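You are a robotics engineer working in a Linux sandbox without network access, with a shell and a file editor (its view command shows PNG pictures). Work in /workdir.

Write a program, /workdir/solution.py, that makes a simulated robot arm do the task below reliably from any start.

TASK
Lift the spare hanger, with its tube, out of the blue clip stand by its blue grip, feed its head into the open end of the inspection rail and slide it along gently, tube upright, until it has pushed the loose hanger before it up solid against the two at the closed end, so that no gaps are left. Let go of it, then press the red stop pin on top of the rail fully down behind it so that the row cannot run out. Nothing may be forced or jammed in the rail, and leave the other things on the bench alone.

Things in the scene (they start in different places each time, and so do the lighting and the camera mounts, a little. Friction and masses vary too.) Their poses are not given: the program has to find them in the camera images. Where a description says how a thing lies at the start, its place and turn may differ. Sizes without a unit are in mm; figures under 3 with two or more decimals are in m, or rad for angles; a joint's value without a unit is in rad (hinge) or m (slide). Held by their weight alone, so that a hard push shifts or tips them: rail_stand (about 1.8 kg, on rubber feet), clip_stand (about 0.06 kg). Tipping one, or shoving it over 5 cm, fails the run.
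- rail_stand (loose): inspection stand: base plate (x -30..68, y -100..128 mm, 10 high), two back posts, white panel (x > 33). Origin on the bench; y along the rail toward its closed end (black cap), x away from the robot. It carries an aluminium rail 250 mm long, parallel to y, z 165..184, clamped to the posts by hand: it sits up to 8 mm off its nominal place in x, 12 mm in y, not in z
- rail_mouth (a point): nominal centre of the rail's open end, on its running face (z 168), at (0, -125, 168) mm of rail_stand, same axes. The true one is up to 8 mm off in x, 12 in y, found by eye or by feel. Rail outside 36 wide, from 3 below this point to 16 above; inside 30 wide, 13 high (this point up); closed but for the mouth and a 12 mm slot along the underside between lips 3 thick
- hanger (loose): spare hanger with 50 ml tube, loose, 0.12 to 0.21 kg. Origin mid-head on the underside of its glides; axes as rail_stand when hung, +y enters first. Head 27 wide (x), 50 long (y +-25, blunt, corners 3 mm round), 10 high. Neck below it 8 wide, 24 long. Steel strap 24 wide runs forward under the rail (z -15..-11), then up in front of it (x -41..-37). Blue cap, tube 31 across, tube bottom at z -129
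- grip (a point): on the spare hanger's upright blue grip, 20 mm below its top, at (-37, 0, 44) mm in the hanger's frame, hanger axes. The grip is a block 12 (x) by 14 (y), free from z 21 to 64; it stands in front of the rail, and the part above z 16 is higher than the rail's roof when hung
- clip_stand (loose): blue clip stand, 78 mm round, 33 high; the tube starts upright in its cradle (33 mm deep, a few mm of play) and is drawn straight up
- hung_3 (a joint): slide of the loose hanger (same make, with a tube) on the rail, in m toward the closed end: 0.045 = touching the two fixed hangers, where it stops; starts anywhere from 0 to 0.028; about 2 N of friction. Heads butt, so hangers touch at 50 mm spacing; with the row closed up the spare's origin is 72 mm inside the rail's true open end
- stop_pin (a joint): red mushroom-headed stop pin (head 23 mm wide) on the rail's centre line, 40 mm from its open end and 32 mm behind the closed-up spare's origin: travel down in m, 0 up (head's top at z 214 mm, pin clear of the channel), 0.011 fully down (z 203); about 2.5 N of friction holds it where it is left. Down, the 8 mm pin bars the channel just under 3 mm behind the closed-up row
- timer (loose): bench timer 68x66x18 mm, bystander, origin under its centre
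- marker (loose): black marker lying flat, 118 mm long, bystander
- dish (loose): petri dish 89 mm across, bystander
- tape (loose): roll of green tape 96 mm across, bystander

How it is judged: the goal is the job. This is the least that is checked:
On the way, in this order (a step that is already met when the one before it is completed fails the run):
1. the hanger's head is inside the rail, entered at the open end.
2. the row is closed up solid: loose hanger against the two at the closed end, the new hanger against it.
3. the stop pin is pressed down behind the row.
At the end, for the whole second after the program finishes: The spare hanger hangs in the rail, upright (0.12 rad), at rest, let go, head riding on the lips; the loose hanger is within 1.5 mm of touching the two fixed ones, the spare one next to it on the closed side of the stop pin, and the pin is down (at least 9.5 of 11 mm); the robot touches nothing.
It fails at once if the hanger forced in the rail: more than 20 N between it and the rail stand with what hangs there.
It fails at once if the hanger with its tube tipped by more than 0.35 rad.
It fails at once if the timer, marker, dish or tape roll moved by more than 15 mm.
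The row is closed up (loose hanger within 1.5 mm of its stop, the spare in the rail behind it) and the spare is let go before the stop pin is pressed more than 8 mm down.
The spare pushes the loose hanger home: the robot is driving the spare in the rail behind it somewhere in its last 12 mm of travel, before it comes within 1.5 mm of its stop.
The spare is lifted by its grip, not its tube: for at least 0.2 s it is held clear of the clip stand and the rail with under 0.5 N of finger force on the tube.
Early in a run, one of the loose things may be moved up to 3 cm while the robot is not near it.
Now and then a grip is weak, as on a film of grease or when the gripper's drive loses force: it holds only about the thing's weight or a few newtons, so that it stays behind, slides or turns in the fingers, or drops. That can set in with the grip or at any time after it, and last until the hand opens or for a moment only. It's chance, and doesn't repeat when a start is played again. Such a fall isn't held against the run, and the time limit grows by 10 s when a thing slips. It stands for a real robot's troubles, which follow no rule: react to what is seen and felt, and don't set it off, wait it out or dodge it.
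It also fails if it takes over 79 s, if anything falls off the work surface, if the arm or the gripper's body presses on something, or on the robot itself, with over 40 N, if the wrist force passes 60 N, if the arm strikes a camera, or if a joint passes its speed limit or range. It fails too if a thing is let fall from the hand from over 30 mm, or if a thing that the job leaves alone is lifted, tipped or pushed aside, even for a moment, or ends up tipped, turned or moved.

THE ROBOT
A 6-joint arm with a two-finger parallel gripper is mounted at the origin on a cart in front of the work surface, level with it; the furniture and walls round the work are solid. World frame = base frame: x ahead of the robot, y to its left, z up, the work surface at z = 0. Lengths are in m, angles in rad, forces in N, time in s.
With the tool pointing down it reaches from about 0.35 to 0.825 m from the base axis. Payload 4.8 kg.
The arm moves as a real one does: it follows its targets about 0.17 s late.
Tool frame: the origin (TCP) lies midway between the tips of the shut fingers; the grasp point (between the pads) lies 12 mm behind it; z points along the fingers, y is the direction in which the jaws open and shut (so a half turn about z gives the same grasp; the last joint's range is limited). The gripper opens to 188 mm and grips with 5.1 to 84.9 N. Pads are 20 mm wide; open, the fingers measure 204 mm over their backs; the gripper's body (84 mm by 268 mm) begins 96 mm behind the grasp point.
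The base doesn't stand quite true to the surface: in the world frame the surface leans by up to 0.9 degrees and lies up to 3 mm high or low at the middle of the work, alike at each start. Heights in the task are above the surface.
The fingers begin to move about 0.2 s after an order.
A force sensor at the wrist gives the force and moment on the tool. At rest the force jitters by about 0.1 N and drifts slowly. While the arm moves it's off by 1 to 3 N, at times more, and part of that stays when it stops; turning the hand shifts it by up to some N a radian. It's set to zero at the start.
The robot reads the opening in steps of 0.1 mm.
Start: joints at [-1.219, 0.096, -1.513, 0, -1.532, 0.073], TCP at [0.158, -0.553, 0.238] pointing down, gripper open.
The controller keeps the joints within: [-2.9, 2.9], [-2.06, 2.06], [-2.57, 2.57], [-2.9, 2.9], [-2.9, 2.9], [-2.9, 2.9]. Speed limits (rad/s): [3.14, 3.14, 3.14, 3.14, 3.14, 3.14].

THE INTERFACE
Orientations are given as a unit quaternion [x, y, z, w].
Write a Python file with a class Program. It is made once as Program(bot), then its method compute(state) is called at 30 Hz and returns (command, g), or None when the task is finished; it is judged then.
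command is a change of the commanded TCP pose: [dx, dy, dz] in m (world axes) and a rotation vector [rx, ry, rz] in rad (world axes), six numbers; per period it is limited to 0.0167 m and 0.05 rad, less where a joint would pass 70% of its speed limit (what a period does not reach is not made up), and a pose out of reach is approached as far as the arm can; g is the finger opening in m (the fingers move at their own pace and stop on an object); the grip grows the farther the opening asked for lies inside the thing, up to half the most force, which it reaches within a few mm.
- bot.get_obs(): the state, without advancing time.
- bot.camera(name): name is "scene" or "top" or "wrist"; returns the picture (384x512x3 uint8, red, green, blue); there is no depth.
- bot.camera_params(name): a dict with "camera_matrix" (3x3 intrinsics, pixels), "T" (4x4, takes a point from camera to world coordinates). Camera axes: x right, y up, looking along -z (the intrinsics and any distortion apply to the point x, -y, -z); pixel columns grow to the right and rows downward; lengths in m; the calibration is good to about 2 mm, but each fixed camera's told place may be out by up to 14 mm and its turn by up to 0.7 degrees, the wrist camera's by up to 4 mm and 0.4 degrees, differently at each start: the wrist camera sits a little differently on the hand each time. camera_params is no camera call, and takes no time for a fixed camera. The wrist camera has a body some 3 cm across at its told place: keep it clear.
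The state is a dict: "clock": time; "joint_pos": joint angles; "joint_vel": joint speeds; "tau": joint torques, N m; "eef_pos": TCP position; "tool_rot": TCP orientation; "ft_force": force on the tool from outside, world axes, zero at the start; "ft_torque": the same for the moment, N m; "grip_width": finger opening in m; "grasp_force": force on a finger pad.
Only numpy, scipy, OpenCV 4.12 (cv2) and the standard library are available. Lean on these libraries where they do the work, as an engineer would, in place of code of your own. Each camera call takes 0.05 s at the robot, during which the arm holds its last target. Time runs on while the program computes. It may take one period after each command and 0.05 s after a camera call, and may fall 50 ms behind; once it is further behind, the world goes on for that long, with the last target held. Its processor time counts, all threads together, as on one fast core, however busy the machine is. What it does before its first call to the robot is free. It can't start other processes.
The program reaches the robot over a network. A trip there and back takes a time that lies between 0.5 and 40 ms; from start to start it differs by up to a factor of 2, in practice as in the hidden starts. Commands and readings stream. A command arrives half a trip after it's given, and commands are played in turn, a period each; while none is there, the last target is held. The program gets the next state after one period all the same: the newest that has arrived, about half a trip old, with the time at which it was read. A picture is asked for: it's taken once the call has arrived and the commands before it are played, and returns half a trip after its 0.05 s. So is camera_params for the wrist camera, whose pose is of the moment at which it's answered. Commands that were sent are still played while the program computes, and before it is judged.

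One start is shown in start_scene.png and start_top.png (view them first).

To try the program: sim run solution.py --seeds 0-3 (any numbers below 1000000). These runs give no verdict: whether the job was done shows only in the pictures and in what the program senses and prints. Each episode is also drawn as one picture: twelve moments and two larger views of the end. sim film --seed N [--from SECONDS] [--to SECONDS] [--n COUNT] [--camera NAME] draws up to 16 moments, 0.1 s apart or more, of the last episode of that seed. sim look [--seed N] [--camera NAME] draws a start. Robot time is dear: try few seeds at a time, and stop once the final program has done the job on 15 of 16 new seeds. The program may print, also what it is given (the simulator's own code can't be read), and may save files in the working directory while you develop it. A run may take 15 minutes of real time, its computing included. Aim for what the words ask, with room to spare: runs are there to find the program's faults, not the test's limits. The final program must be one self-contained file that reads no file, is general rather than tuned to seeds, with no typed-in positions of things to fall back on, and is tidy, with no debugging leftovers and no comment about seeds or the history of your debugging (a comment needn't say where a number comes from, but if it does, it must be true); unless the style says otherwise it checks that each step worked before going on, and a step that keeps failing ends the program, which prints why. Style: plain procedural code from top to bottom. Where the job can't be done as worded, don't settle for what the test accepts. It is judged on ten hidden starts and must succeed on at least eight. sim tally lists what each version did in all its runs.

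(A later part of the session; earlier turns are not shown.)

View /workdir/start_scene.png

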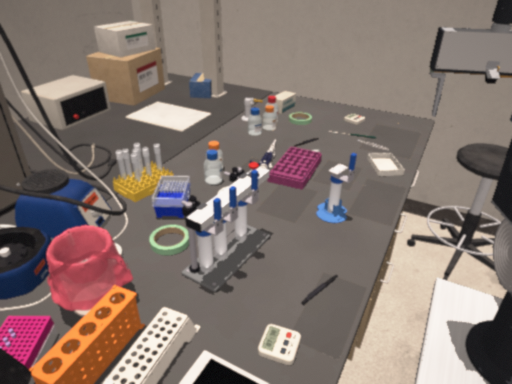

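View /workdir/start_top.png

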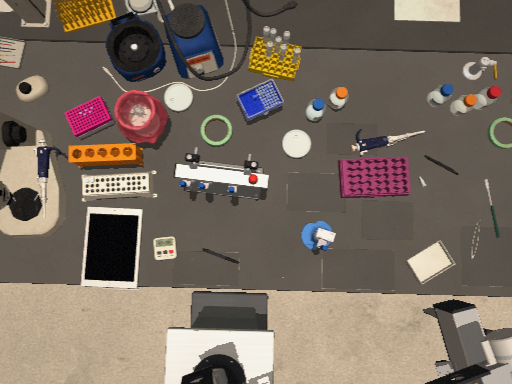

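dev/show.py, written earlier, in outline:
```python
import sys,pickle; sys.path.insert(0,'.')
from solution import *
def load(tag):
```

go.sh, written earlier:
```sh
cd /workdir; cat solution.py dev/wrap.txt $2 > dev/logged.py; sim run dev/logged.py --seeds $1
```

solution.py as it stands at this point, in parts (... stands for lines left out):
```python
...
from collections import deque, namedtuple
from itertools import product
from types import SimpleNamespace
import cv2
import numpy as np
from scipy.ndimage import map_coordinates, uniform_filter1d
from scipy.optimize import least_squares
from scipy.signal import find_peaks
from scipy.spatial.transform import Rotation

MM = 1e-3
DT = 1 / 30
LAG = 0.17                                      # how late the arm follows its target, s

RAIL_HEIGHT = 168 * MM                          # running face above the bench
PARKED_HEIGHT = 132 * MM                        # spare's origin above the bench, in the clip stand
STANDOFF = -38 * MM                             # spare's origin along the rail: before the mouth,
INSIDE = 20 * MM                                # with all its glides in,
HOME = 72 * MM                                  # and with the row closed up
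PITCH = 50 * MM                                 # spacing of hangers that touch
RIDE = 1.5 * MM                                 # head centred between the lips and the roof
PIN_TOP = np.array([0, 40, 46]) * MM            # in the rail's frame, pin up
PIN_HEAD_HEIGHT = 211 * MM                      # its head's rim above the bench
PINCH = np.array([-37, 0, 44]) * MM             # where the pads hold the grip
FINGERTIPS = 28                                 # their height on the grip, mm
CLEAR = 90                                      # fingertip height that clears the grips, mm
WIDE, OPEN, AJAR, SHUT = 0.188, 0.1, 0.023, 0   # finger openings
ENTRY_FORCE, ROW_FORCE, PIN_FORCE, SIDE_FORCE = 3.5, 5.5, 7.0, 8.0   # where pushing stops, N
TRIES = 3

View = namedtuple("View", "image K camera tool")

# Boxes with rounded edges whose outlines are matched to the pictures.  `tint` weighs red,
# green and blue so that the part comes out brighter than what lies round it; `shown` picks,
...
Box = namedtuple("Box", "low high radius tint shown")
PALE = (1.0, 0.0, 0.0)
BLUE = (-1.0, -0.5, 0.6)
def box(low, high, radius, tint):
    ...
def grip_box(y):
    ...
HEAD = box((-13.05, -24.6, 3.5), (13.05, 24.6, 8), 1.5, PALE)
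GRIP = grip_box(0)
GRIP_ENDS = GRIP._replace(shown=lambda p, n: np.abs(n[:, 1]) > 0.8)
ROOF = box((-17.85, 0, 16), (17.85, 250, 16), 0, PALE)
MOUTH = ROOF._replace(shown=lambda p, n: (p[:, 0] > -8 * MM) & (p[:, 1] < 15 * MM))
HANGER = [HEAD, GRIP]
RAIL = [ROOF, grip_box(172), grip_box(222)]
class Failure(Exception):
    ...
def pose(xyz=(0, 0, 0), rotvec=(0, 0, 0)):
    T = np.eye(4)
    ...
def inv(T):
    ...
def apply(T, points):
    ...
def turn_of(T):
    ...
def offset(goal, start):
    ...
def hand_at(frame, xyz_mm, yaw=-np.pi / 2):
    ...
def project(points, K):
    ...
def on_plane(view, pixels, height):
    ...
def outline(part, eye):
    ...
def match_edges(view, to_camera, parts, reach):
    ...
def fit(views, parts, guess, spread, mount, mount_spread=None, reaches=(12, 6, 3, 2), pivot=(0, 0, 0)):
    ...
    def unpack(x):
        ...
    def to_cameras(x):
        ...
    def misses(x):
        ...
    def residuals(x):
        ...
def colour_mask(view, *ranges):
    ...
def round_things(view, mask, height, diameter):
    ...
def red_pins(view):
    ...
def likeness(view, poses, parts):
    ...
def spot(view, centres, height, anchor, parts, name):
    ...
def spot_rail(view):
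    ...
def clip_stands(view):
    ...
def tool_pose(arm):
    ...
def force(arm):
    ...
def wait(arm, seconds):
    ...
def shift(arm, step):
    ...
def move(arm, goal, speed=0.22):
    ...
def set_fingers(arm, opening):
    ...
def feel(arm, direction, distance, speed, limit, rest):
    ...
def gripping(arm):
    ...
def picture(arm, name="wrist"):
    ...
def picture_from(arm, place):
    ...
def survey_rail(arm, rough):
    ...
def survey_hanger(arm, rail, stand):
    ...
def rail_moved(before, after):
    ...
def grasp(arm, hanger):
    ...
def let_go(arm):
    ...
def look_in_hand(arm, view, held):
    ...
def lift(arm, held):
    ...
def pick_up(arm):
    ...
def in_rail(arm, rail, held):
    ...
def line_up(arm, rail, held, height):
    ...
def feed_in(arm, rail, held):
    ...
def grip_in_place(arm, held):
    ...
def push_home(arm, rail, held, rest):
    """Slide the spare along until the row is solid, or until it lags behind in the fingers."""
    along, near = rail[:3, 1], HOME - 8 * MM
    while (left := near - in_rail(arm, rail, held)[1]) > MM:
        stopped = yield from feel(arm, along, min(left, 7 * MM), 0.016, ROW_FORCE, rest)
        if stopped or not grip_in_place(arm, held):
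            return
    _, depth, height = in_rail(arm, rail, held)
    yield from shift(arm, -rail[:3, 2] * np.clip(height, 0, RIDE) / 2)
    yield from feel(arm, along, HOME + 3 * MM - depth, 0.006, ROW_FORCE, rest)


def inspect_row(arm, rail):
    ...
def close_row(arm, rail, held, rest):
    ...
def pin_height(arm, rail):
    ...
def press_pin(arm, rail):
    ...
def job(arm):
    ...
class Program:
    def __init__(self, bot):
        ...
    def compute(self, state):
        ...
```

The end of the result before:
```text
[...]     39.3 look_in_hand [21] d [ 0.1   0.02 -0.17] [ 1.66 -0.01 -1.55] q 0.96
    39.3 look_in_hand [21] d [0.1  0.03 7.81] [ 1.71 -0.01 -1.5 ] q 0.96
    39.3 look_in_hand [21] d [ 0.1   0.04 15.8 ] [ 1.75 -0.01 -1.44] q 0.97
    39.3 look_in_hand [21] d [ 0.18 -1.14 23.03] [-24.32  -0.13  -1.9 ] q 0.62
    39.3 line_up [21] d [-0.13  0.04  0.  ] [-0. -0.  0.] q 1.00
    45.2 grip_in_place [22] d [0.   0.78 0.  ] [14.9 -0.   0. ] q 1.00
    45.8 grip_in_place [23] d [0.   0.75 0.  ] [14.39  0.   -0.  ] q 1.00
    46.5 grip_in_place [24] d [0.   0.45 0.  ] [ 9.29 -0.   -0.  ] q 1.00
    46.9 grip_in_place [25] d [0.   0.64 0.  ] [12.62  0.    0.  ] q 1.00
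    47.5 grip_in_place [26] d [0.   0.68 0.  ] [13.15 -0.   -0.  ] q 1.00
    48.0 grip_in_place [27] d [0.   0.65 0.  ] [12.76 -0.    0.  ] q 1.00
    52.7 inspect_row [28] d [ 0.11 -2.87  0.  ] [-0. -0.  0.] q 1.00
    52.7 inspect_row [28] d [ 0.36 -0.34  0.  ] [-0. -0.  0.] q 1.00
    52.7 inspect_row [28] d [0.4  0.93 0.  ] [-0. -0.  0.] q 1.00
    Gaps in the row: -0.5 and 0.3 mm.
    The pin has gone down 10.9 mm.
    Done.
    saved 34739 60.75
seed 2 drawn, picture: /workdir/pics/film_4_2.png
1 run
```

```bash
cd /workdir; python3 dev/show.py 34739 log 38 51.5 4; python3 dev/show.py 34739 log 55.5 59.5 4; python3 -c "
import sys; sys.path.insert(0,'dev')
from show import *
D=load(34739)
T=[v for v,w in zip(D['V'],D['views']) if w[0]=='top']
for v in T: print(np.array(red_pins(v))*1e3,v.camera[:3,3]*1e3)
cv2.imwrite('m.png',np.hstack([cv2.resize(v.image[140:185,230:275,::-1],None,fx=9,fy=9,interpolation=cv2.INTER_NEAREST) for v in T]))"
```

View /workdir/m.png

View /workdir/pics/film_4_2.png

```text
38.01 [-63.16 -79.51  35.14] [130.79 152.84  -3.69] [ -1.  -8. 365.] F [ 1.   -0.54 -0.36] g 11.8 42.5 feed_in/move
38.14 [-51.77 -65.07  34.83] [142.18 167.28  -4.01] [ -1.  -9. 399.] F [ 0.51  0.23 -2.2 ] g 11.8 42.5 feed_in/move
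38.27 [-43.63 -54.97  34.63] [150.33 177.38  -4.21] [ -1. -11. 426.] F [-0.66 -1.57 -2.07] g 11.8 42.5 feed_in/move
38.41 [-39.12 -50.78  34.47] [154.83 181.57  -4.37] [ -1. -11. 435.] F [ 0.01  0.23 -1.93] g 11.8 42.5 feed_in/move
38.54 [-37.46 -49.39  34.42] [-0.38  0.   -0.12] [ 1. -1.  0.] F [-0.09  0.21 -2.  ] g 11.8 42.5 feed_in/line_up/move
38.67 [-37.06 -49.09  34.41] [ 0.02  0.31 -0.13] [ 1. -1.  1.] F [-0.2  -0.47 -1.72] g 11.8 42.5 feed_in/line_up/move
38.81 [-36.97 -47.21  34.29] [ 0.11  2.18 -0.26] [ 1. -0. -1.] F [ 0.13 -0.12 -2.26] g 11.8 42.5 feed_in/line_up/move
38.94 [-35.64 -43.33  33.76] [ 1.44 -5.94  4.22] [ 1. -4. -3.] F [ 0.54 -0.78 -1.05] g 11.8 42.5 feed_in/line_up/wait
39.08 [-36.25 -38.55  31.38] [ 0.83 -1.16  1.84] [ 1. -2. -0.] F [-0.11 -0.17 -1.97] g 11.8 42.5 feed_in/line_up/wait
39.21 [-36.54 -35.53  30.31] [0.54 1.86 0.76] [ 1. -1.  3.] F [-0.28 -0.15 -1.83] g 11.8 42.5 feed_in/line_up/wait
39.53 [-36.93 -35.74  29.56] [0.15 1.65 0.01] [ 1. -0.  3.] F [-0.01 -0.39 -2.03] g 11.8 42.5 feed_in/line_up/move
39.67 [-36.95 -35.72  29.48] [ 0.14  1.67 -0.07] [ 1. -0.  3.] F [-0.03 -0.66 -2.07] g 11.8 42.5 feed_in/line_up/move
39.80 [-37.03 -36.01  29.38] [ 0.18 -0.25 -0.16] [-0.  0.  3.] F [-0.13 -0.68 -1.88] g 11.8 42.5 feed_in/feel/shift
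39.93 [-37.13 -36.    29.24] [ 0.08 -1.84 -0.3 ] [-0.  0.  1.] F [-0.26 -0.43 -2.07] g 11.8 42.5 feed_in/feel/shift
40.07 [-37.21 -36.    29.11] [ 0.   -3.45 -0.43] [-0.  0. -1.] F [-0.3  -0.58 -1.9 ] g 11.8 42.5 feed_in/feel/shift
40.20 [-37.26 -35.77  29.03] [-0.05 -4.82 -0.51] [-0.  1. -3.] F [-0.13 -0.98 -1.93] g 11.8 42.5 feed_in/feel/shift
40.33 [-37.26 -33.8   28.95] [-0.05 -4.44 -0.6 ] [-0.  1. -3.] F [ 0.07 -0.39 -2.16] g 11.8 42.5 feed_in/feel/shift
40.47 [-37.25 -31.41  28.84] [-0.03 -3.65 -0.71] [-0.  1. -1.] F [-0.46 -0.25 -2.09] g 11.8 42.5 feed_in/feel/shift
40.60 [-37.23 -29.22  28.79] [-0.01 -3.07 -0.75] [-0.  1. -0.] F [-0.13 -0.31 -2.12] g 11.8 42.5 feed_in/feel/shift
40.73 [-37.23 -27.36  28.71] [-0.01 -2.8  -0.83] [-0.  1.  0.] F [-0.13 -0.12 -1.66] g 11.8 42.5 feed_in/feel/shift
40.87 [-37.22 -25.65  28.65] [-0.01 -2.7  -0.89] [-0.  1.  0.] F [ 0.05 -0.12 -1.89] g 11.8 42.5 feed_in/feel/shift
41.00 [-37.24 -24.03  28.59] [-0.02 -2.68 -0.95] [-0.  1.  0.] F [ 0.12  0.03 -1.73] g 11.8 42.5 feed_in/feel/shift
41.13 [-37.24 -22.45  28.57] [-0.02 -2.7  -0.97] [-0.  1.  0.] F [-0.02 -0.09 -1.75] g 11.8 42.5 feed_in/feel/shift
41.27 [-37.29 -20.87  28.61] [-0.08 -2.72 -0.94] [-0.  1.  0.] F [-0.04 -0.45 -1.73] g 11.8 42.5 feed_in/feel/shift
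41.40 [-37.2  -19.29  29.24] [ 0.02 -2.73 -0.31] [-0.  0.  0.] F [-0.21 -0.14 -1.88] g 11.8 42.5 feed_in/feel/shift
41.53 [-37.14 -17.71  29.46] [ 0.07 -2.75 -0.08] [-0. -0.  0.] F [ 0.41 -0.73 -1.96] g 11.8 42.5 feed_in/feel/shift
41.67 [-37.13 -16.11  29.54] [ 0.09 -2.76 -0.  ] [-0. -0.  0.] F [-0.08 -0.41 -1.99] g 11.8 42.5 feed_in/feel/shift
41.80 [-37.11 -14.52  29.58] [ 0.1  -2.77  0.03] [-0. -0.  0.] F [-0.31 -0.3  -2.33] g 11.8 42.5 feed_in/feel/shift
41.93 [-37.1  -12.92  29.59] [ 0.11 -2.77  0.04] [-0. -0.  0.] F [-0.3  -0.01 -1.8 ] g 11.8 42.5 feed_in/feel/shift
42.07 [-37.07 -11.31  29.61] [ 0.14 -2.76  0.06] [-0. -0.  0.] F [-0.6   0.07 -1.75] g 11.8 42.5 feed_in/feel/shift
42.20 [-36.88  -9.68  29.61] [ 0.34 -2.73  0.06] [-0. -1.  0.] F [ 0.02 -0.29 -1.81] g 11.8 42.5 feed_in/feel/shift
42.33 [-36.89  -8.09  29.62] [ 0.33 -2.74  0.08] [-0. -1.  0.] F [-0.09 -0.38 -1.18] g 11.8 42.5 feed_in/feel/shift
42.47 [-37.16  -6.53  29.31] [ 0.06 -2.78 -0.24] [-0. -0.  0.] F [-0.07 -0.45 -1.8 ] g 11.8 42.5 feed_in/feel/shift
42.60 [-37.14  -4.92  29.31] [ 0.07 -2.77 -0.24] [-0. -0.  0.] F [ 0.19 -0.34 -1.63] g 11.8 42.5 feed_in/feel/shift
42.73 [-37.16  -3.34  29.3 ] [ 0.05 -2.79 -0.25] [-0. -0.  0.] F [-0.28 -0.23 -1.76] g 11.8 42.5 feed_in/feel/shift
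42.87 [-37.17  -1.74  29.33] [ 0.04 -2.79 -0.21] [-0. -0.  0.] F [ 0.11 -0.57 -1.71] g 11.8 42.5 feed_in/feel/shift
43.00 [-37.18  -0.13  29.35] [ 0.04 -2.78 -0.19] [-0. -0.  0.] F [-0.15 -0.62 -1.77] g 11.8 42.5 feed_in/feel/shift
43.13 [-37.22   1.45  29.34] [-0.01 -2.8  -0.21] [-0. -0.  0.] F [-0.13 -0.46 -1.41] g 11.8 42.5 feed_in/feel/shift
43.27 [-37.24   3.05  29.35] [-0.02 -2.79 -0.19] [-0. -0.  0.] F [-0.   -0.31 -1.89] g 11.8 42.5 feed_in/feel/shift
43.40 [-37.27   4.64  29.35] [-0.06 -2.81 -0.19] [-0. -0.  0.] F [ 0.22 -0.26 -1.8 ] g 11.8 42.5 feed_in/feel/shift
43.53 [-37.31   6.24  29.36] [-0.1  -2.81 -0.19] [-0. -0.  0.] F [-0.02 -0.25 -1.36] g 11.8 42.5 feed_in/feel/shift
43.67 [-37.36   7.82  29.36] [-0.15 -2.83 -0.19] [-0. -0.  0.] F [ 0.07 -0.13 -1.76] g 11.8 42.5 feed_in/feel/shift
43.80 [-37.41   9.4   29.36] [-0.19 -2.85 -0.18] [-0. -0.  0.] F [ 0.3   0.18 -1.56] g 11.8 42.5 feed_in/feel/shift
43.93 [-37.46  11.01  29.38] [-0.24 -2.84 -0.17] [-0. -0.  0.] F [ 0.42 -0.37 -1.95] g 11.8 42.5 feed_in/feel/shift
44.07 [-37.71  12.57  29.38] [-0.5  -2.88 -0.16] [-0.  0.  0.] F [-0.02 -0.36 -1.91] g 11.8 42.5 feed_in/feel/shift
44.20 [-37.62  14.19  29.6 ] [-0.41 -2.86  0.05] [-0. -0.  0.] F [ 0.34 -0.44 -2.31] g 11.8 42.5 feed_in/feel/shift
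44.33 [-37.27  15.79  30.14] [-0.06 -2.86  0.59] [-0. -1.  0.] F [-0.08 -0.1  -1.94] g 11.8 42.5 feed_in/feel/shift
44.47 [-37.11  17.42  30.45] [ 0.1  -2.83  0.9 ] [-0. -2.  0.] F [-0.17 -0.28 -1.87] g 11.8 42.5 feed_in/feel/shift
44.60 [-37.05  19.03  30.2 ] [ 0.16 -2.82  0.65] [-0. -1.  0.] F [-0.26 -0.11 -1.97] g 11.8 42.5 feed_in/feel/shift
44.73 [-37.15  20.62  29.65] [ 0.06 -2.97  0.1 ] [-0. -1.  0.] F [-0.14  0.12 -1.8 ] g 11.8 42.5 w/push_home/feel/shift
44.87 [-37.29  22.2   29.49] [-0.07 -3.52 -0.05] [-0.  0.  0.] F [-0.49  0.05 -1.75] g 11.8 42.5 w/push_home/feel/shift
45.00 [-37.15  24.14  29.63] [ 0.06 -3.71  0.08] [-0. -0.  0.] F [-0.22 -0.73 -2.08] g 11.8 42.5 w/push_home/feel/shift
45.13 [-37.16  26.24  29.57] [ 0.05 -3.74  0.03] [-0. -0.  0.] F [-0.08  0.05 -1.67] g 11.8 42.5 w/push_home/feel/shift
45.38 [-37.18  30.19  29.53] [ 0.03 -1.92 -0.02] [-0. -0.  0.] F [-0.26 -0.08 -2.  ] g 11.8 42.5 w/push_home/feel/shift
45.52 [-37.18  31.26  29.47] [ 0.03 -2.98 -0.07] [ 0. -0.  0.] F [-0.07 -0.4  -2.1 ] g 11.8 42.5 w/push_home/feel/shift
45.65 [-37.16  32.93  29.52] [ 0.06 -3.45 -0.02] [ 0. -0.  0.] F [ 0.02 -0.54 -1.81] g 11.8 42.5 w/push_home/feel/shift
45.78 [-37.16  34.96  29.49] [ 0.06 -3.55 -0.06] [ 0. -0.  0.] F [-0.28 -0.53 -1.97] g 11.8 42.5 w/push_home/feel/shift
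46.03 [-37.12  37.97  29.48] [ 0.09 -2.68 -0.07] [ 0. -0.  0.] F [-0.07 -0.58 -1.88] g 11.8 42.5 w/push_home/feel/shift
46.17 [-37.14  39.01  29.5 ] [ 0.08 -3.77 -0.05] [-0. -0. -5.] F [-0.32 -0.86 -1.47] g 11.8 42.5 w/push_home/feel/shift
46.30 [-36.88  38.91  29.49] [ 0.33 -6.   -0.06] [ 0. -0. -6.] F [ 0.14 -0.45 -2.12] g 11.8 42.5 w/push_home/feel/shift
46.43 [-36.85  40.36  29.52] [ 0.37 -6.68 -0.03] [-0. -0. -6.] F [-0.   -2.56 -2.01] g 11.8 42.5 w/push_home/feel/shift
46.68 [-36.94  46.2   29.56] [ 0.27 -2.99  0.01] [-0. -1. -1.] F [ 0.21 -1.53 -2.09] g 11.8 42.5 w/push_home/feel/shift
46.82 [-36.98  47.72  29.55] [ 0.23 -3.59  0.  ] [-1. -1. -0.] F [-0.23 -2.   -2.06] g 11.8 42.5 w/push_home/feel/shift
47.07 [-37.17  51.45  29.55] [ 0.04 -2.    0.  ] [-1. -0.  0.] F [ 0.45 -1.48 -1.9 ] g 11.8 42.5 w/push_home/feel/shift
47.20 [-37.17  52.37  29.55] [ 0.04 -3.21  0.  ] [-1. -0.  0.] F [ 0.12 -2.02 -2.  ] g 11.8 42.5 w/push_home/feel/shift
47.33 [-37.17  54.1   29.54] [ 0.04 -3.61 -0.  ] [-0. -0.  0.] F [ 0.26 -2.26 -1.78] g 11.8 42.5 w/push_home/feel/shift
47.47 [-37.18  56.29  29.52] [ 0.03 -3.56 -0.03] [ 0. -0.  0.] F [ 0.17 -2.08 -1.3 ] g 11.8 42.5 w/push_home/feel/shift
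47.72 [-37.16  59.23  29.5 ] [ 0.05 -2.75 -0.04] [ 0. -0.  0.] F [ 0.01 -2.01 -1.23] g 11.8 42.5 w/push_home/feel/shift
47.85 [-37.15  60.69  29.49] [ 0.07 -3.42 -0.06] [ 0. -0.  0.] F [ 0.07 -1.72 -1.3 ] g 11.8 42.5 w/push_home/feel/shift
47.98 [-37.19  62.67  29.45] [ 0.02 -3.57 -0.1 ] [ 0. -0.  0.] F [ 0.33 -1.78 -1.86] g 11.8 42.5 w/push_home/feel/shift
48.23 [-37.17  66.29  29.48] [ 0.05 -0.89  0.64] [ 0. -0.  0.] F [ 0.24 -1.8  -1.79] g 11.8 42.5 w/push_home/feel/shift
48.37 [-37.26  66.83  29.32] [-0.04 -1.15  0.49] [-0.  0.  0.] F [ 0.39 -1.65 -1.57] g 11.8 42.5 w/push_home/feel/shift
48.50 [-37.33  67.46  29.16] [-0.11 -1.32  0.32] [-0.  0.  0.] F [ 0.47 -1.74 -1.46] g 11.8 42.5 w/push_home/feel/shift
48.63 [-37.44  68.2   29.01] [-0.22 -1.38  0.17] [-0.  1.  0.] F [ 0.2  -1.66 -1.72] g 11.8 42.5 w/push_home/feel/shift
48.77 [-37.51  68.94  28.9 ] [-0.3  -1.44  0.06] [-0.  1.  0.] F [ 0.32 -1.81 -1.29] g 11.8 42.4 w/push_home/feel/shift
48.90 [-37.56  69.68  28.85] [-0.35 -1.51  0.  ] [-0.  1.  0.] F [ 0.29 -1.85 -0.53] g 11.8 42.4 w/push_home/feel/shift
49.03 [-37.6   70.38  28.82] [-0.39 -1.57 -0.11] [-0.  1.  0.] F [-0.1  -2.01  0.12] g 11.8 42.4 w/push_home/feel/shift
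49.17 [-37.55  71.26  28.84] [-0.34 -1.41 -0.21] [-0.  1.  0.] F [-0.13 -1.76 -0.28] g 11.8 42.4 w/push_home/feel/shift
49.30 [-37.41  72.08  28.88] [-0.2  -1.35 -0.27] [-0.  1.  0.] F [-0.26 -1.73 -0.55] g 11.8 42.4 w/push_home/feel/shift
49.43 [-37.38  72.21  28.92] [-0.16 -2.03 -0.3 ] [-1.  1. -0.] F [-0.97 -3.33 -0.55] g 11.8 42.5 w/push_home/feel/shift
49.57 [-37.24  72.29  28.95] [-0.03 -2.74 -0.3 ] [-3.  0.  0.] F [-0.81 -3.48 -0.78] g 11.8 42.5 w/push_home/feel/shift
49.70 [-37.01  72.34  29.05] [ 0.2  -3.49 -0.2 ] [-5. -0.  0.] F [-0.79 -3.73 -1.63] g 11.8 42.5 w/push_home/feel/shift
49.83 [-37.03  72.62  29.12] [ 0.19 -4.01 -0.14] [-6. -0. -1.] F [-1.59 -5.99 -1.43] g 11.8 42.5 w/push_home/feel/shift
49.97 [-37.    72.83  29.14] [ 0.26 -3.18 -0.12] [-6. -0. -2.] F [-1.71 -7.54 -1.02] g 11.8 42.5 et_go/set_fingers/wait
50.10 [-37.01  72.89  29.15] [ 0.25 -3.11 -0.1 ] [-6. -0. -2.] F [-2.04 -8.22 -0.97] g 11.8 42.5 et_go/set_fingers/wait
50.23 [-36.59  75.83  29.14] [ 0.66 -0.18 -0.12] [ 1. -1.  0.] F [ 1.7  -5.06  0.84] g 14.5 0.0 et_go/set_fingers/wait
50.37 [-36.57  84.92  29.23] [ 0.69  8.91 -0.03] [ 8. -4.  9.] F [-0.65  1.82  0.48] g 22.5 0.0 et_go/set_fingers/wait
50.50 [-36.13  81.45  29.26] [1.13 5.45 0.  ] [ 6. -4.  4.] F [ 0.06  0.04 -0.39] g 23.0 0.0 et_go/set_fingers/wait
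50.63 [-36.66  80.01  29.38] [0.6  4.01 0.12] [ 4. -2.  4.] F [ 0.1  -0.18 -0.16] g 23.0 0.0 close_row/let_go/move
50.77 [-37.04  79.38  29.45] [0.22 3.38 0.19] [ 2. -1.  4.] F [ 0.14  0.09 -0.36] g 23.0 0.0 close_row/let_go/move
50.90 [-38.01  78.9   31.05] [-0.75  2.9   1.8 ] [1. 2. 4.] F [ 0.07  0.22 -0.62] g 23.0 0.0 close_row/let_go/move
51.03 [-37.89  78.71  38.78] [-0.64  2.71  9.52] [-0.  4.  4.] F [ 0.28 -0.32 -0.37] g 23.0 0.0 close_row/let_go/move
51.17 [-37.62  78.42  52.5 ] [-0.36  2.42 23.24] [-0.  4.  4.] F [-0.13 -0.05 -0.75] g 23.0 0.0 close_row/let_go/move
51.30 [-37.06  77.52  69.78] [ 0.2   1.52 40.53] [-0.  1.  2.] F [-0.61 -0.3   0.24] g 23.0 0.0 close_row/let_go/move
51.43 [-36.89  76.59  82.93] [ 0.37  0.59 53.67] [-0. -0.  1.] F [ 0.41 -0.45  1.06] g 23.0 0.0 close_row/let_go/move
55.52 [-0.15 41.18 78.02] [-0.01  1.14  0.02] [ 1. -0.  1.] F [-0.15 -0.11 -0.04] g 0.4 0.0 press_pin/move
55.65 [-0.11 41.19 77.81] [ 0.02  1.14 -0.19] [ 1. -0.  1.] F [-0.3  -0.01  0.04] g 0.4 0.0 press_pin/move
55.78 [-0.02 41.01 74.9 ] [ 0.12  0.97 -3.1 ] [ 1. -0.  1.] F [-0.01  0.    0.6 ] g 0.4 0.0 press_pin/move
55.92 [-0.09 40.6  67.63] [  0.04   0.56 -10.37] [ 1. -0.  0.] F [-1.26  0.22  0.71] g 0.4 0.0 press_pin/move
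56.05 [-0.29 40.43 58.99] [-0.16  0.38  4.99] [1. 1. 0.] F [-0.52 -0.52 -1.31] g 0.4 0.0 press_pin/wait
56.18 [-0.22 40.09 54.97] [-0.08  0.05  0.97] [0. 1. 0.] F [ 0.19 -0.1   0.01] g 0.4 0.0 press_pin/wait
56.32 [-0.04 40.06 54.17] [0.09 0.02 0.17] [ 0. -0.  0.] F [ 0.05 -0.23 -0.21] g 0.4 0.0 press_pin/wait
56.45 [-0.   40.07 53.99] [0.13 0.03 1.19] [ 0. -0.  0.] F [ 0.05  0.29 -0.09] g 0.4 0.0 press_pin/feel/shift
56.58 [ 0.   40.08 53.43] [0.13 0.03 1.83] [ 0. -0.  0.] F [-0.26 -0.05  0.16] g 0.4 0.0 press_pin/feel/shift
56.72 [-0.03 40.07 52.43] [0.1  0.03 2.03] [ 0. -0.  0.] F [-0.16 -0.11 -0.13] g 0.4 0.0 press_pin/feel/shift
56.85 [-0.05 40.08 51.37] [0.08 0.04 2.17] [ 0. -0.  0.] F [ 0.33 -0.17 -0.36] g 0.4 0.0 press_pin/feel/shift
56.98 [-0.04 40.08 50.28] [0.09 0.04 2.28] [ 0. -1.  0.] F [ 0.3  -0.25 -0.07] g 0.4 0.0 press_pin/feel/shift
57.12 [ 0.01 40.1  48.9 ] [0.14 0.06 2.1 ] [ 0. -0.  0.] F [ 0.22  0.11 -0.04] g 0.4 0.0 press_pin/feel/shift
57.25 [-0.06 40.06 47.45] [0.07 0.02 1.85] [0. 0. 0.] F [ 0.07 -0.39 -0.09] g 0.4 0.0 press_pin/feel/shift
57.38 [-0.05 40.09 46.3 ] [0.08 0.05 1.9 ] [0. 0. 0.] F [ 0.26 -0.43  0.1 ] g 0.4 0.0 press_pin/feel/shift
57.52 [ 0.   40.05 45.55] [0.14 0.01 2.35] [-0. -0.  0.] F [-0.67  0.37  2.12] g 0.4 0.8 press_pin/feel/shift
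57.65 [ 0.01 40.05 44.52] [0.14 0.01 2.52] [-0. -1.  0.] F [-0.87 -0.04  2.35] g 0.4 1.1 press_pin/feel/shift
57.78 [-0.   40.07 43.31] [0.13 0.03 2.51] [-0. -1.  0.] F [-0.78  0.11  2.46] g 0.4 1.1 press_pin/feel/shift
57.92 [-0.   40.05 41.89] [0.13 0.01 2.29] [-0. -1.  0.] F [-0.57 -0.48  2.54] g 0.4 1.2 press_pin/feel/shift
58.05 [-0.03 40.06 40.38] [0.11 0.02 1.98] [-0. -0.  0.] F [-0.88 -0.17  2.34] g 0.4 1.1 press_pin/feel/shift
58.18 [-0.04 40.07 39.18] [0.1  0.03 1.98] [-0. -0.  0.] F [-0.76  0.13  2.16] g 0.4 1.1 press_pin/feel/shift
58.32 [-0.04 40.09 38.  ] [0.09 0.05 2.  ] [-0. -0.  0.] F [-0.86 -0.1   2.39] g 0.4 1.1 press_pin/feel/shift
58.45 [-0.04 40.06 36.83] [0.09 0.02 2.03] [-0. -0.  0.] F [-0.31 -0.02  2.41] g 0.4 1.1 press_pin/feel/shift
58.58 [-0.05 40.06 35.62] [0.08 0.02 2.02] [-0. -0.  0.] F [-0.42  0.36  2.41] g 0.4 1.1 press_pin/feel/shift
58.72 [-0.04 40.08 34.47] [0.09 0.03 2.07] [-0. -0.  0.] F [-0.91  0.24  3.77] g 0.4 2.2 press_pin/feel/shift
58.85 [ 0.05 40.06 34.33] [0.22 0.03 3.13] [-1. -1.  0.] F [-1.96  0.26  7.9 ] g 0.4 4.0 press_pin/feel/shift
58.98 [ 0.1  40.02 34.17] [ 0.27 -0.02  1.44] [-1. -1.  0.] F [-2.82  0.03 11.74] g 0.4 5.9 press_pin/wait
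59.12 [ 0.11 40.05 34.19] [0.28 0.01 1.46] [-1. -1.  0.] F [-2.87  0.07 11.69] g 0.4 5.8 press_pin/move
59.25 [ 0.12 40.02 34.2 ] [ 0.28 -0.01  1.47] [-1. -1.  0.] F [-2.81  0.09 11.74] g 0.4 5.8 press_pin/move
59.38 [ 0.05 40.03 34.21] [ 0.22 -0.01  1.48] [-1. -1.  0.] F [-2.05 -0.29 11.1 ] g 0.4 5.6 press_pin/move
[[629.3  -88.14]] [ 433.47  -85.53 1461.51]
[[643.97 -78.48]] [ 433.47  -85.53 1461.51]
[[643.97 -78.48]] [ 433.47  -85.53 1461.51]
[[643.97 -78.48]] [ 433.47  -85.53 1461.51]
```

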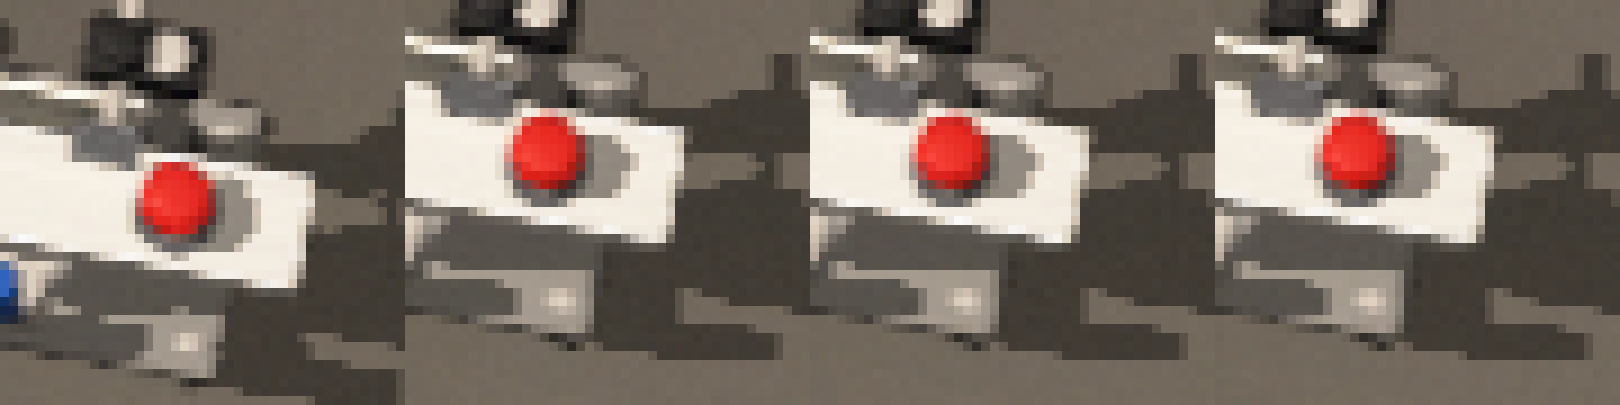

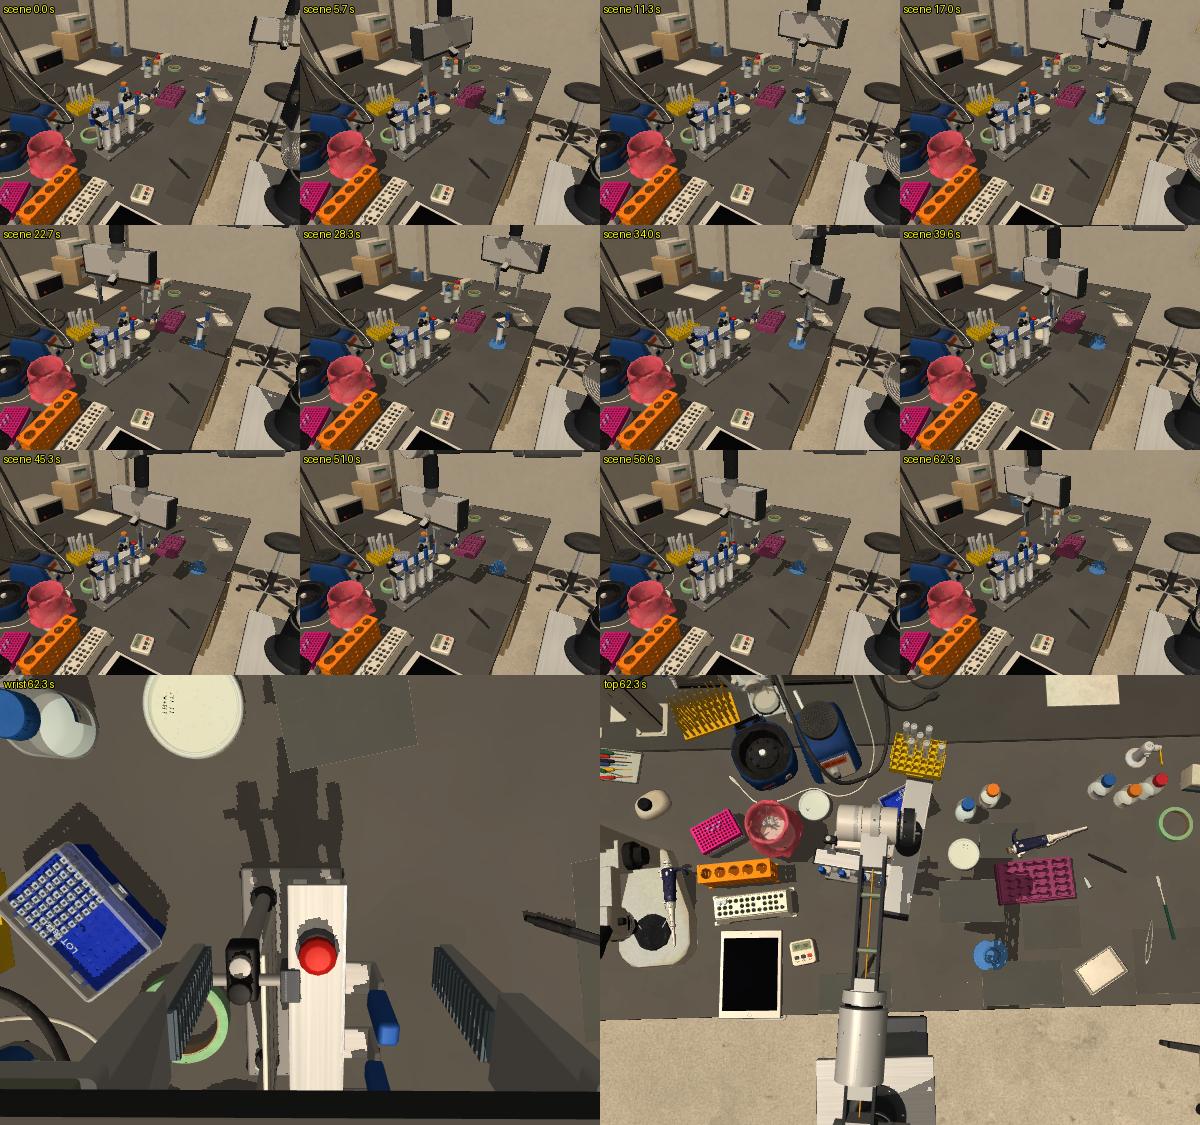

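```bash
cd /workdir; python3 - <<'E'
s=open('solution.py').read()
s=s.replace("LAG = 0.17                                      # how late the arm follows its target, s","LAG = 0.28                                      # from a touch until the arm can react to it, s")
s=s.replace('''    yield from feel(arm, along, HOME + 3 * MM - depth, 0.006, ROW_FORCE, rest)''','''    friction = max((rest - force(arm)) @ along, 2.0)
    yield from feel(arm, along, HOME + 3 * MM - depth, 0.005, friction + 2.2, rest)''')
s=s.replace("3.5, 5.5, 7.0, 8.0","3.5, 5.5, 6.0, 8.0")
open('solution.py','w').write(s)
w=open('dev/wrap.txt').read()
w+='''            R = [f[3][0] for f in _D['fits'] if f[0] == 'survey_rail'][-1][:3, :3]
            for key in ('grasp', 'lift', 'pick_up/feel', 'feed_in/move', 'feed_in/feel', 'push_home', 'let_go', 'press_pin'):
                L = [l[0] for l in _D['log'] if key in l[3]]
                if L:
                    F = uniform_filter1d(np.array([l['ft_force'] for l in L]), 3, axis=0) @ R
                    print(f"   {key:13s} {L[0]['clock']:.1f}-{L[-1]['clock']:.1f}", F.min(0).round(1), F.max(0).round(1), 'grip', round(min(l['grasp_force'] for l in L)))
'''
open('dev/wrap.txt','w').write(w)
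E
bash dev/go.sh 0-1; bash dev/go.sh 5-6
```

```text
seed 0: stopped at 0.00 s: the program stopped with an error, or used up its computing time (0.0 s)
  peaks (forces smoothed over 0.04 s; joint_speed as a share of its limit): {'wrist_N': 0.0, 'joint_speed': 0.0}
  printed:
    Traceback (most recent call last):
      File "/workdir/dev/logged.py", line 636
        R = [f[3][0] for f in _D['fits'] if f[0] == 'survey_rail'][-1][:3, :3]
    IndentationError: unexpected indent
seed 1: stopped at 0.00 s: the program stopped with an error, or used up its computing time (0.0 s)
  peaks (forces smoothed over 0.04 s; joint_speed as a share of its limit): {'wrist_N': 0.0, 'joint_speed': 0.0}
  printed:
    Traceback (most recent call last):
      File "/workdir/dev/logged.py", line 636
        R = [f[3][0] for f in _D['fits'] if f[0] == 'survey_rail'][-1][:3, :3]
    IndentationError: unexpected indent
2 run
seed 5: stopped at 0.00 s: the program stopped with an error, or used up its computing time (0.0 s)
  peaks (forces smoothed over 0.04 s; joint_speed as a share of its limit): {'wrist_N': 0.0, 'joint_speed': 0.0}
  printed:
    Traceback (most recent call last):
      File "/workdir/dev/logged.py", line 636
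        R = [f[3][0] for f in _D['fits'] if f[0] == 'survey_rail'][-1][:3, :3]
    IndentationError: unexpected indent
seed 6: stopped at 0.00 s: the program stopped with an error, or used up its computing time (0.0 s)
  peaks (forces smoothed over 0.04 s; joint_speed as a share of its limit): {'wrist_N': 0.0, 'joint_speed': 0.0}
  printed:
    Traceback (most recent call last):
      File "/workdir/dev/logged.py", line 636
        R = [f[3][0] for f in _D['fits'] if f[0] == 'survey_rail'][-1][:3, :3]
    IndentationError: unexpected indent
2 run
```

```bash
cd /workdir; python3 - <<'E'
w=open('dev/wrap.txt').read()
w=w.replace("        return r\n            R =","            R =")+"        return r\n"
open('dev/wrap.txt','w').write(w)
E
echo 'cd /workdir; cat solution.py dev/wrap.txt $2 > dev/logged.py; python3 dev/logged.py && sim run dev/logged.py --seeds $1' > dev/go.sh
bash dev/go.sh 0-1 && bash dev/go.sh 5-6
```

```text
seed 0: ran (58.18 s, 0.59 s of it while the program computed)
  peaks (forces smoothed over 0.04 s; joint_speed as a share of its limit): {'wrist_N': 2.9, 'joint_speed': 0.48}
  printed:
    9.4 survey_rail [1, 2, 3, 4] d [ 1.5  -0.47 -0.33] [-0.23  4.12 -4.14] q 0.91 [ 572.44 -199.11  167.67] [   0.75    4.06 -239.76] [ 2.52 -0.96 -0.  ] [-2.73  0.04 10.2 ]
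    q 0.93 q 0.94 q 0.90 q 0.85 14.6 survey_hanger [5, 6, 7] d [ 0.09 -6.08  1.02] [   2.87    8.97 -243.01] q 0.94 [ 503.36 -251.84  133.02] [  0.61   9.37 123.51]
    The rail stand has been moved; finding it again.
    23.2 survey_rail [9, 10, 11, 12] d [ 1.34  0.09 -0.1 ] [-1.8   2.97 -4.53] q 0.92 [ 572.57 -199.23  167.9 ] [  -1.05    3.31 -240.15] [ 2.59 -1.08 -0.  ] [-2.18  1.26 10.59]
    q 0.95 q 0.93 q 0.90 q 0.82 28.4 survey_hanger [13, 14, 15] d [ 0.4  -6.47  1.15] [   1.66    8.47 -190.79] q 0.94 [ 503.52 -252.09  133.15] [ -0.21   8.61 123.37]
    The grip slipped or the rail stand moved; putting the spare back.
    39.4 survey_hanger [19, 20, 21] d [ 0.61 -6.06  0.65] [   1.99    8.28 -219.79] q 0.92 [ 503.54 -252.3   132.65] [  0.05   8.5  120.55]
    The grip slipped or the rail stand moved; putting the spare back.
    50.4 survey_hanger [25, 26, 27] d [ 0.34 -6.57  0.69] [   2.13    8.12 -221.63] q 0.93 [ 503.55 -252.55  132.69] [  0.23   8.37 118.7 ]
    The grip slipped or the rail stand moved; putting the spare back.
    Stopped: cannot lift the spare out of the clip stand.
    saved 546 56.8167
       grasp         28.4-53.3 [-1.3 -0.4 -0.9] [0.6 0.7 0.9] grip 0
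       lift          31.3-54.1 [-0.4 -0.2 -2.6] [ 0.5  0.7 -0.2] grip 42
       pick_up/feel  32.1-55.3 [-0.6 -0.3 -2. ] [ 0.5  0.6 -0.7] grip 42
       let_go        33.3-56.8 [-1.  -0.9 -2.1] [1.  0.7 1.1] grip 0
seed 1: ran (53.98 s, 0.48 s of it while the program computed)
  peaks (forces smoothed over 0.04 s; joint_speed as a share of its limit): {'wrist_N': 6.45, 'joint_speed': 0.49}
  printed:
    9.7 survey_rail [1, 2, 3, 4] d [ 0.23 -4.14  0.06] [ -3.42   2.69 -12.51] q 0.91 [607.69 -85.7  168.06] [ -3.94   1.84 223.11] [ 1.77  2.29 -0.  ] [-4.2   3.56 13.14]
    q 0.96 q 0.97 q 0.84 q 0.85 15.3 survey_hanger [5, 6, 7] d [-1.39 -5.26  0.55] [ -5.44   9.47 -59.89] q 0.98 [ 409.05 -248.04  132.55] [-5.65  9.35 -7.51]
    The rail stand has been moved; finding it again.
    25.1 survey_rail [9, 10, 11, 12] d [ 0.35 -3.77 -0.13] [ -3.48   0.66 -10.04] q 0.91 [607.73 -85.52 167.87] [ -3.54  -0.15 225.58] [1.71 2.54 0.  ] [-2.61  1.03 10.86]
    q 0.96 q 0.96 q 0.84 q 0.85 30.7 survey_hanger [13, 14, 15] d [-2.14 -6.65  0.58] [ -3.02   7.92 -81.36] q 0.95 [ 408.99 -247.76  132.58] [-3.31  7.79 -2.81]
    Stopped: the spare is not to be seen in the rail.
    saved 98360 52.475
       grasp         30.7-33.6 [-0.6 -0.2 -0.4] [0.5 0.6 0.7] grip 0
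       lift          33.6-35.7 [-0.7 -0.6 -2.8] [0.3 0.4 0.5] grip 42
       feed_in/move  35.7-38.1 [-1.2 -0.8 -2.9] [ 1.2  1.4 -0.7] grip 42
       feed_in/feel  39.4-44.4 [-0.4 -0.4 -2.1] [ 0.5  0.5 -1.1] grip 42
       push_home     44.4-49.7 [-0.8 -5.2 -2.5] [ 0.6  0.4 -0.8] grip 42
       let_go        49.7-51.2 [-0.7 -6.4 -1.2] [1.  2.6 1. ] grip 0
seed 0 drawn, picture: /workdir/pics/film_10_0.png
seed 1 drawn, picture: /workdir/pics/film_10_1.png
2 run
seed 5: stopped at 79.00 s: out of time (79.0 s, 0.48 s of it while the program computed)
  peaks (forces smoothed over 0.04 s; joint_speed as a share of its limit): {'wrist_N': 11.61, 'joint_speed': 0.48}
  printed:
    9.5 survey_rail [1, 2, 3, 4] d [ 1.24 -6.85 -3.57] [ -1.25   8.73 -22.31] q 0.45 [ 611.   -143.1   164.43] [  -0.24    8.81 -127.03] [4.67 3.8  0.  ] [-2.65 -4.59 26.47]
    q 0.96 q 0.11 18.1 survey_rail [5, 6, 7, 8] d [-3.98  0.69 -3.38] [ 1.28  1.28 -0.03] q 0.86 [ 581.15 -123.65  164.62] [   1.41    1.14 -104.75] [-2.46 -0.96  0.  ] [ 4.01 -2.56  4.93]
    q 0.95 q 0.94 q 0.71 q 0.74 23.8 survey_hanger [9, 10, 11] d [ 2.05  1.75 -2.1 ] [ -4.26   2.97 -28.38] q 0.96 [ 457.89 -366.58  129.9 ] [  -2.39    4.61 -499.61]
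    The rail stand has been moved; finding it again.
    33.7 survey_rail [13, 14, 15, 16] d [-3.22  0.33 -3.05] [ 0.11  1.54 -1.28] q 0.86 [ 581.23 -123.74  164.95] [   0.28    1.52 -106.  ] [-2.43 -1.2  -0.  ] [ 3.35 -1.81  5.98]
    q 0.96 q 0.95 q 0.71 q 0.74 39.5 survey_hanger [17, 18, 19] d [ 1.89  1.49 -2.06] [ -8.07   4.98 -27.24] q 0.97 [ 457.95 -366.74  129.94] [  -4.82    8.16 -498.46]
    The grip slipped or the rail stand moved; putting the spare back.
    50.4 survey_hanger [23, 24, 25] d [ 2.63  0.94 -2.13] [ -8.33   4.89 -31.62] q 0.96 [ 457.92 -367.59  129.87] [  -5.07    8.22 -502.84]
    Gaps in the row: -0.5 and 0.2 mm.
seed 6: ran (61.59 s, 0.5 s of it while the program computed)
  peaks (forces smoothed over 0.04 s; joint_speed as a share of its limit): {'wrist_N': 10.81, 'joint_speed': 0.48}
  printed:
    9.7 survey_rail [1, 2, 3, 4] d [-0.39  0.29  1.85] [ -2.59   3.52 -11.02] q 0.92 [607.76 -97.94 169.85] [ -2.38   3.66 -63.38] [ 0.65 -1.35  0.  ] [-1.35  2.24 12.42]
    q 0.96 q 0.96 q 0.84 q 0.87 15.4 survey_hanger [5, 6, 7] d [ 1.71 -5.31  2.76] [ -5.31   9.52 -83.17] q 0.97 [ 482.66 -279.34  134.76] [ -5.16   9.59 -56.97]
    The rail stand has been moved; finding it again.
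    24.8 survey_rail [9, 10, 11, 12] d [-0.42  0.97  1.58] [-1.86  0.02 -8.39] q 0.91 [607.9  -97.73 169.58] [ -1.85   0.12 -60.75] [ 0.59 -1.13 -0.  ] [0.49 1.36 9.68]
    q 0.96 q 0.95 q 0.85 q 0.85 30.4 survey_hanger [13, 14, 15] d [ 1.94 -5.06  2.6 ] [ -4.18   6.64 -77.81] q 0.96 [ 482.66 -279.17  134.6 ] [ -4.09   6.69 -51.62]
    Gaps in the row: -0.3 and 0.3 mm.
    The pin has gone down 11.3 mm.
    Done.
    saved 51413 60.0667
       grasp         30.4-33.3 [-0.7 -0.7 -0.7] [0.3 0.7 1.2] grip 0
       lift          33.3-35.4 [-0.2 -0.1 -2.5] [ 0.4  0.6 -0.3] grip 42
       feed_in/move  35.4-37.3 [-0.9 -0.9 -2.2] [ 0.4  1.3 -0.3] grip 42
       feed_in/feel  38.6-43.6 [-0.6 -0.4 -2.1] [ 0.5  0.4 -1.2] grip 42
       push_home     43.7-48.8 [-1.6 -5.2 -2.4] [ 0.7  0.3 -0.9] grip 42
       let_go        48.9-50.3 [-1.7 -6.2 -1.2] [0.5 2.2 0.3] grip 0
       press_pin     51.6-60.0 [-2.7 -2.7 -1.5] [ 0.6  1.7 10.7] grip 0
seed 5 drawn, picture: /workdir/pics/film_12_5.png
seed 6 drawn, picture: /workdir/pics/film_12_6.png
2 run
```

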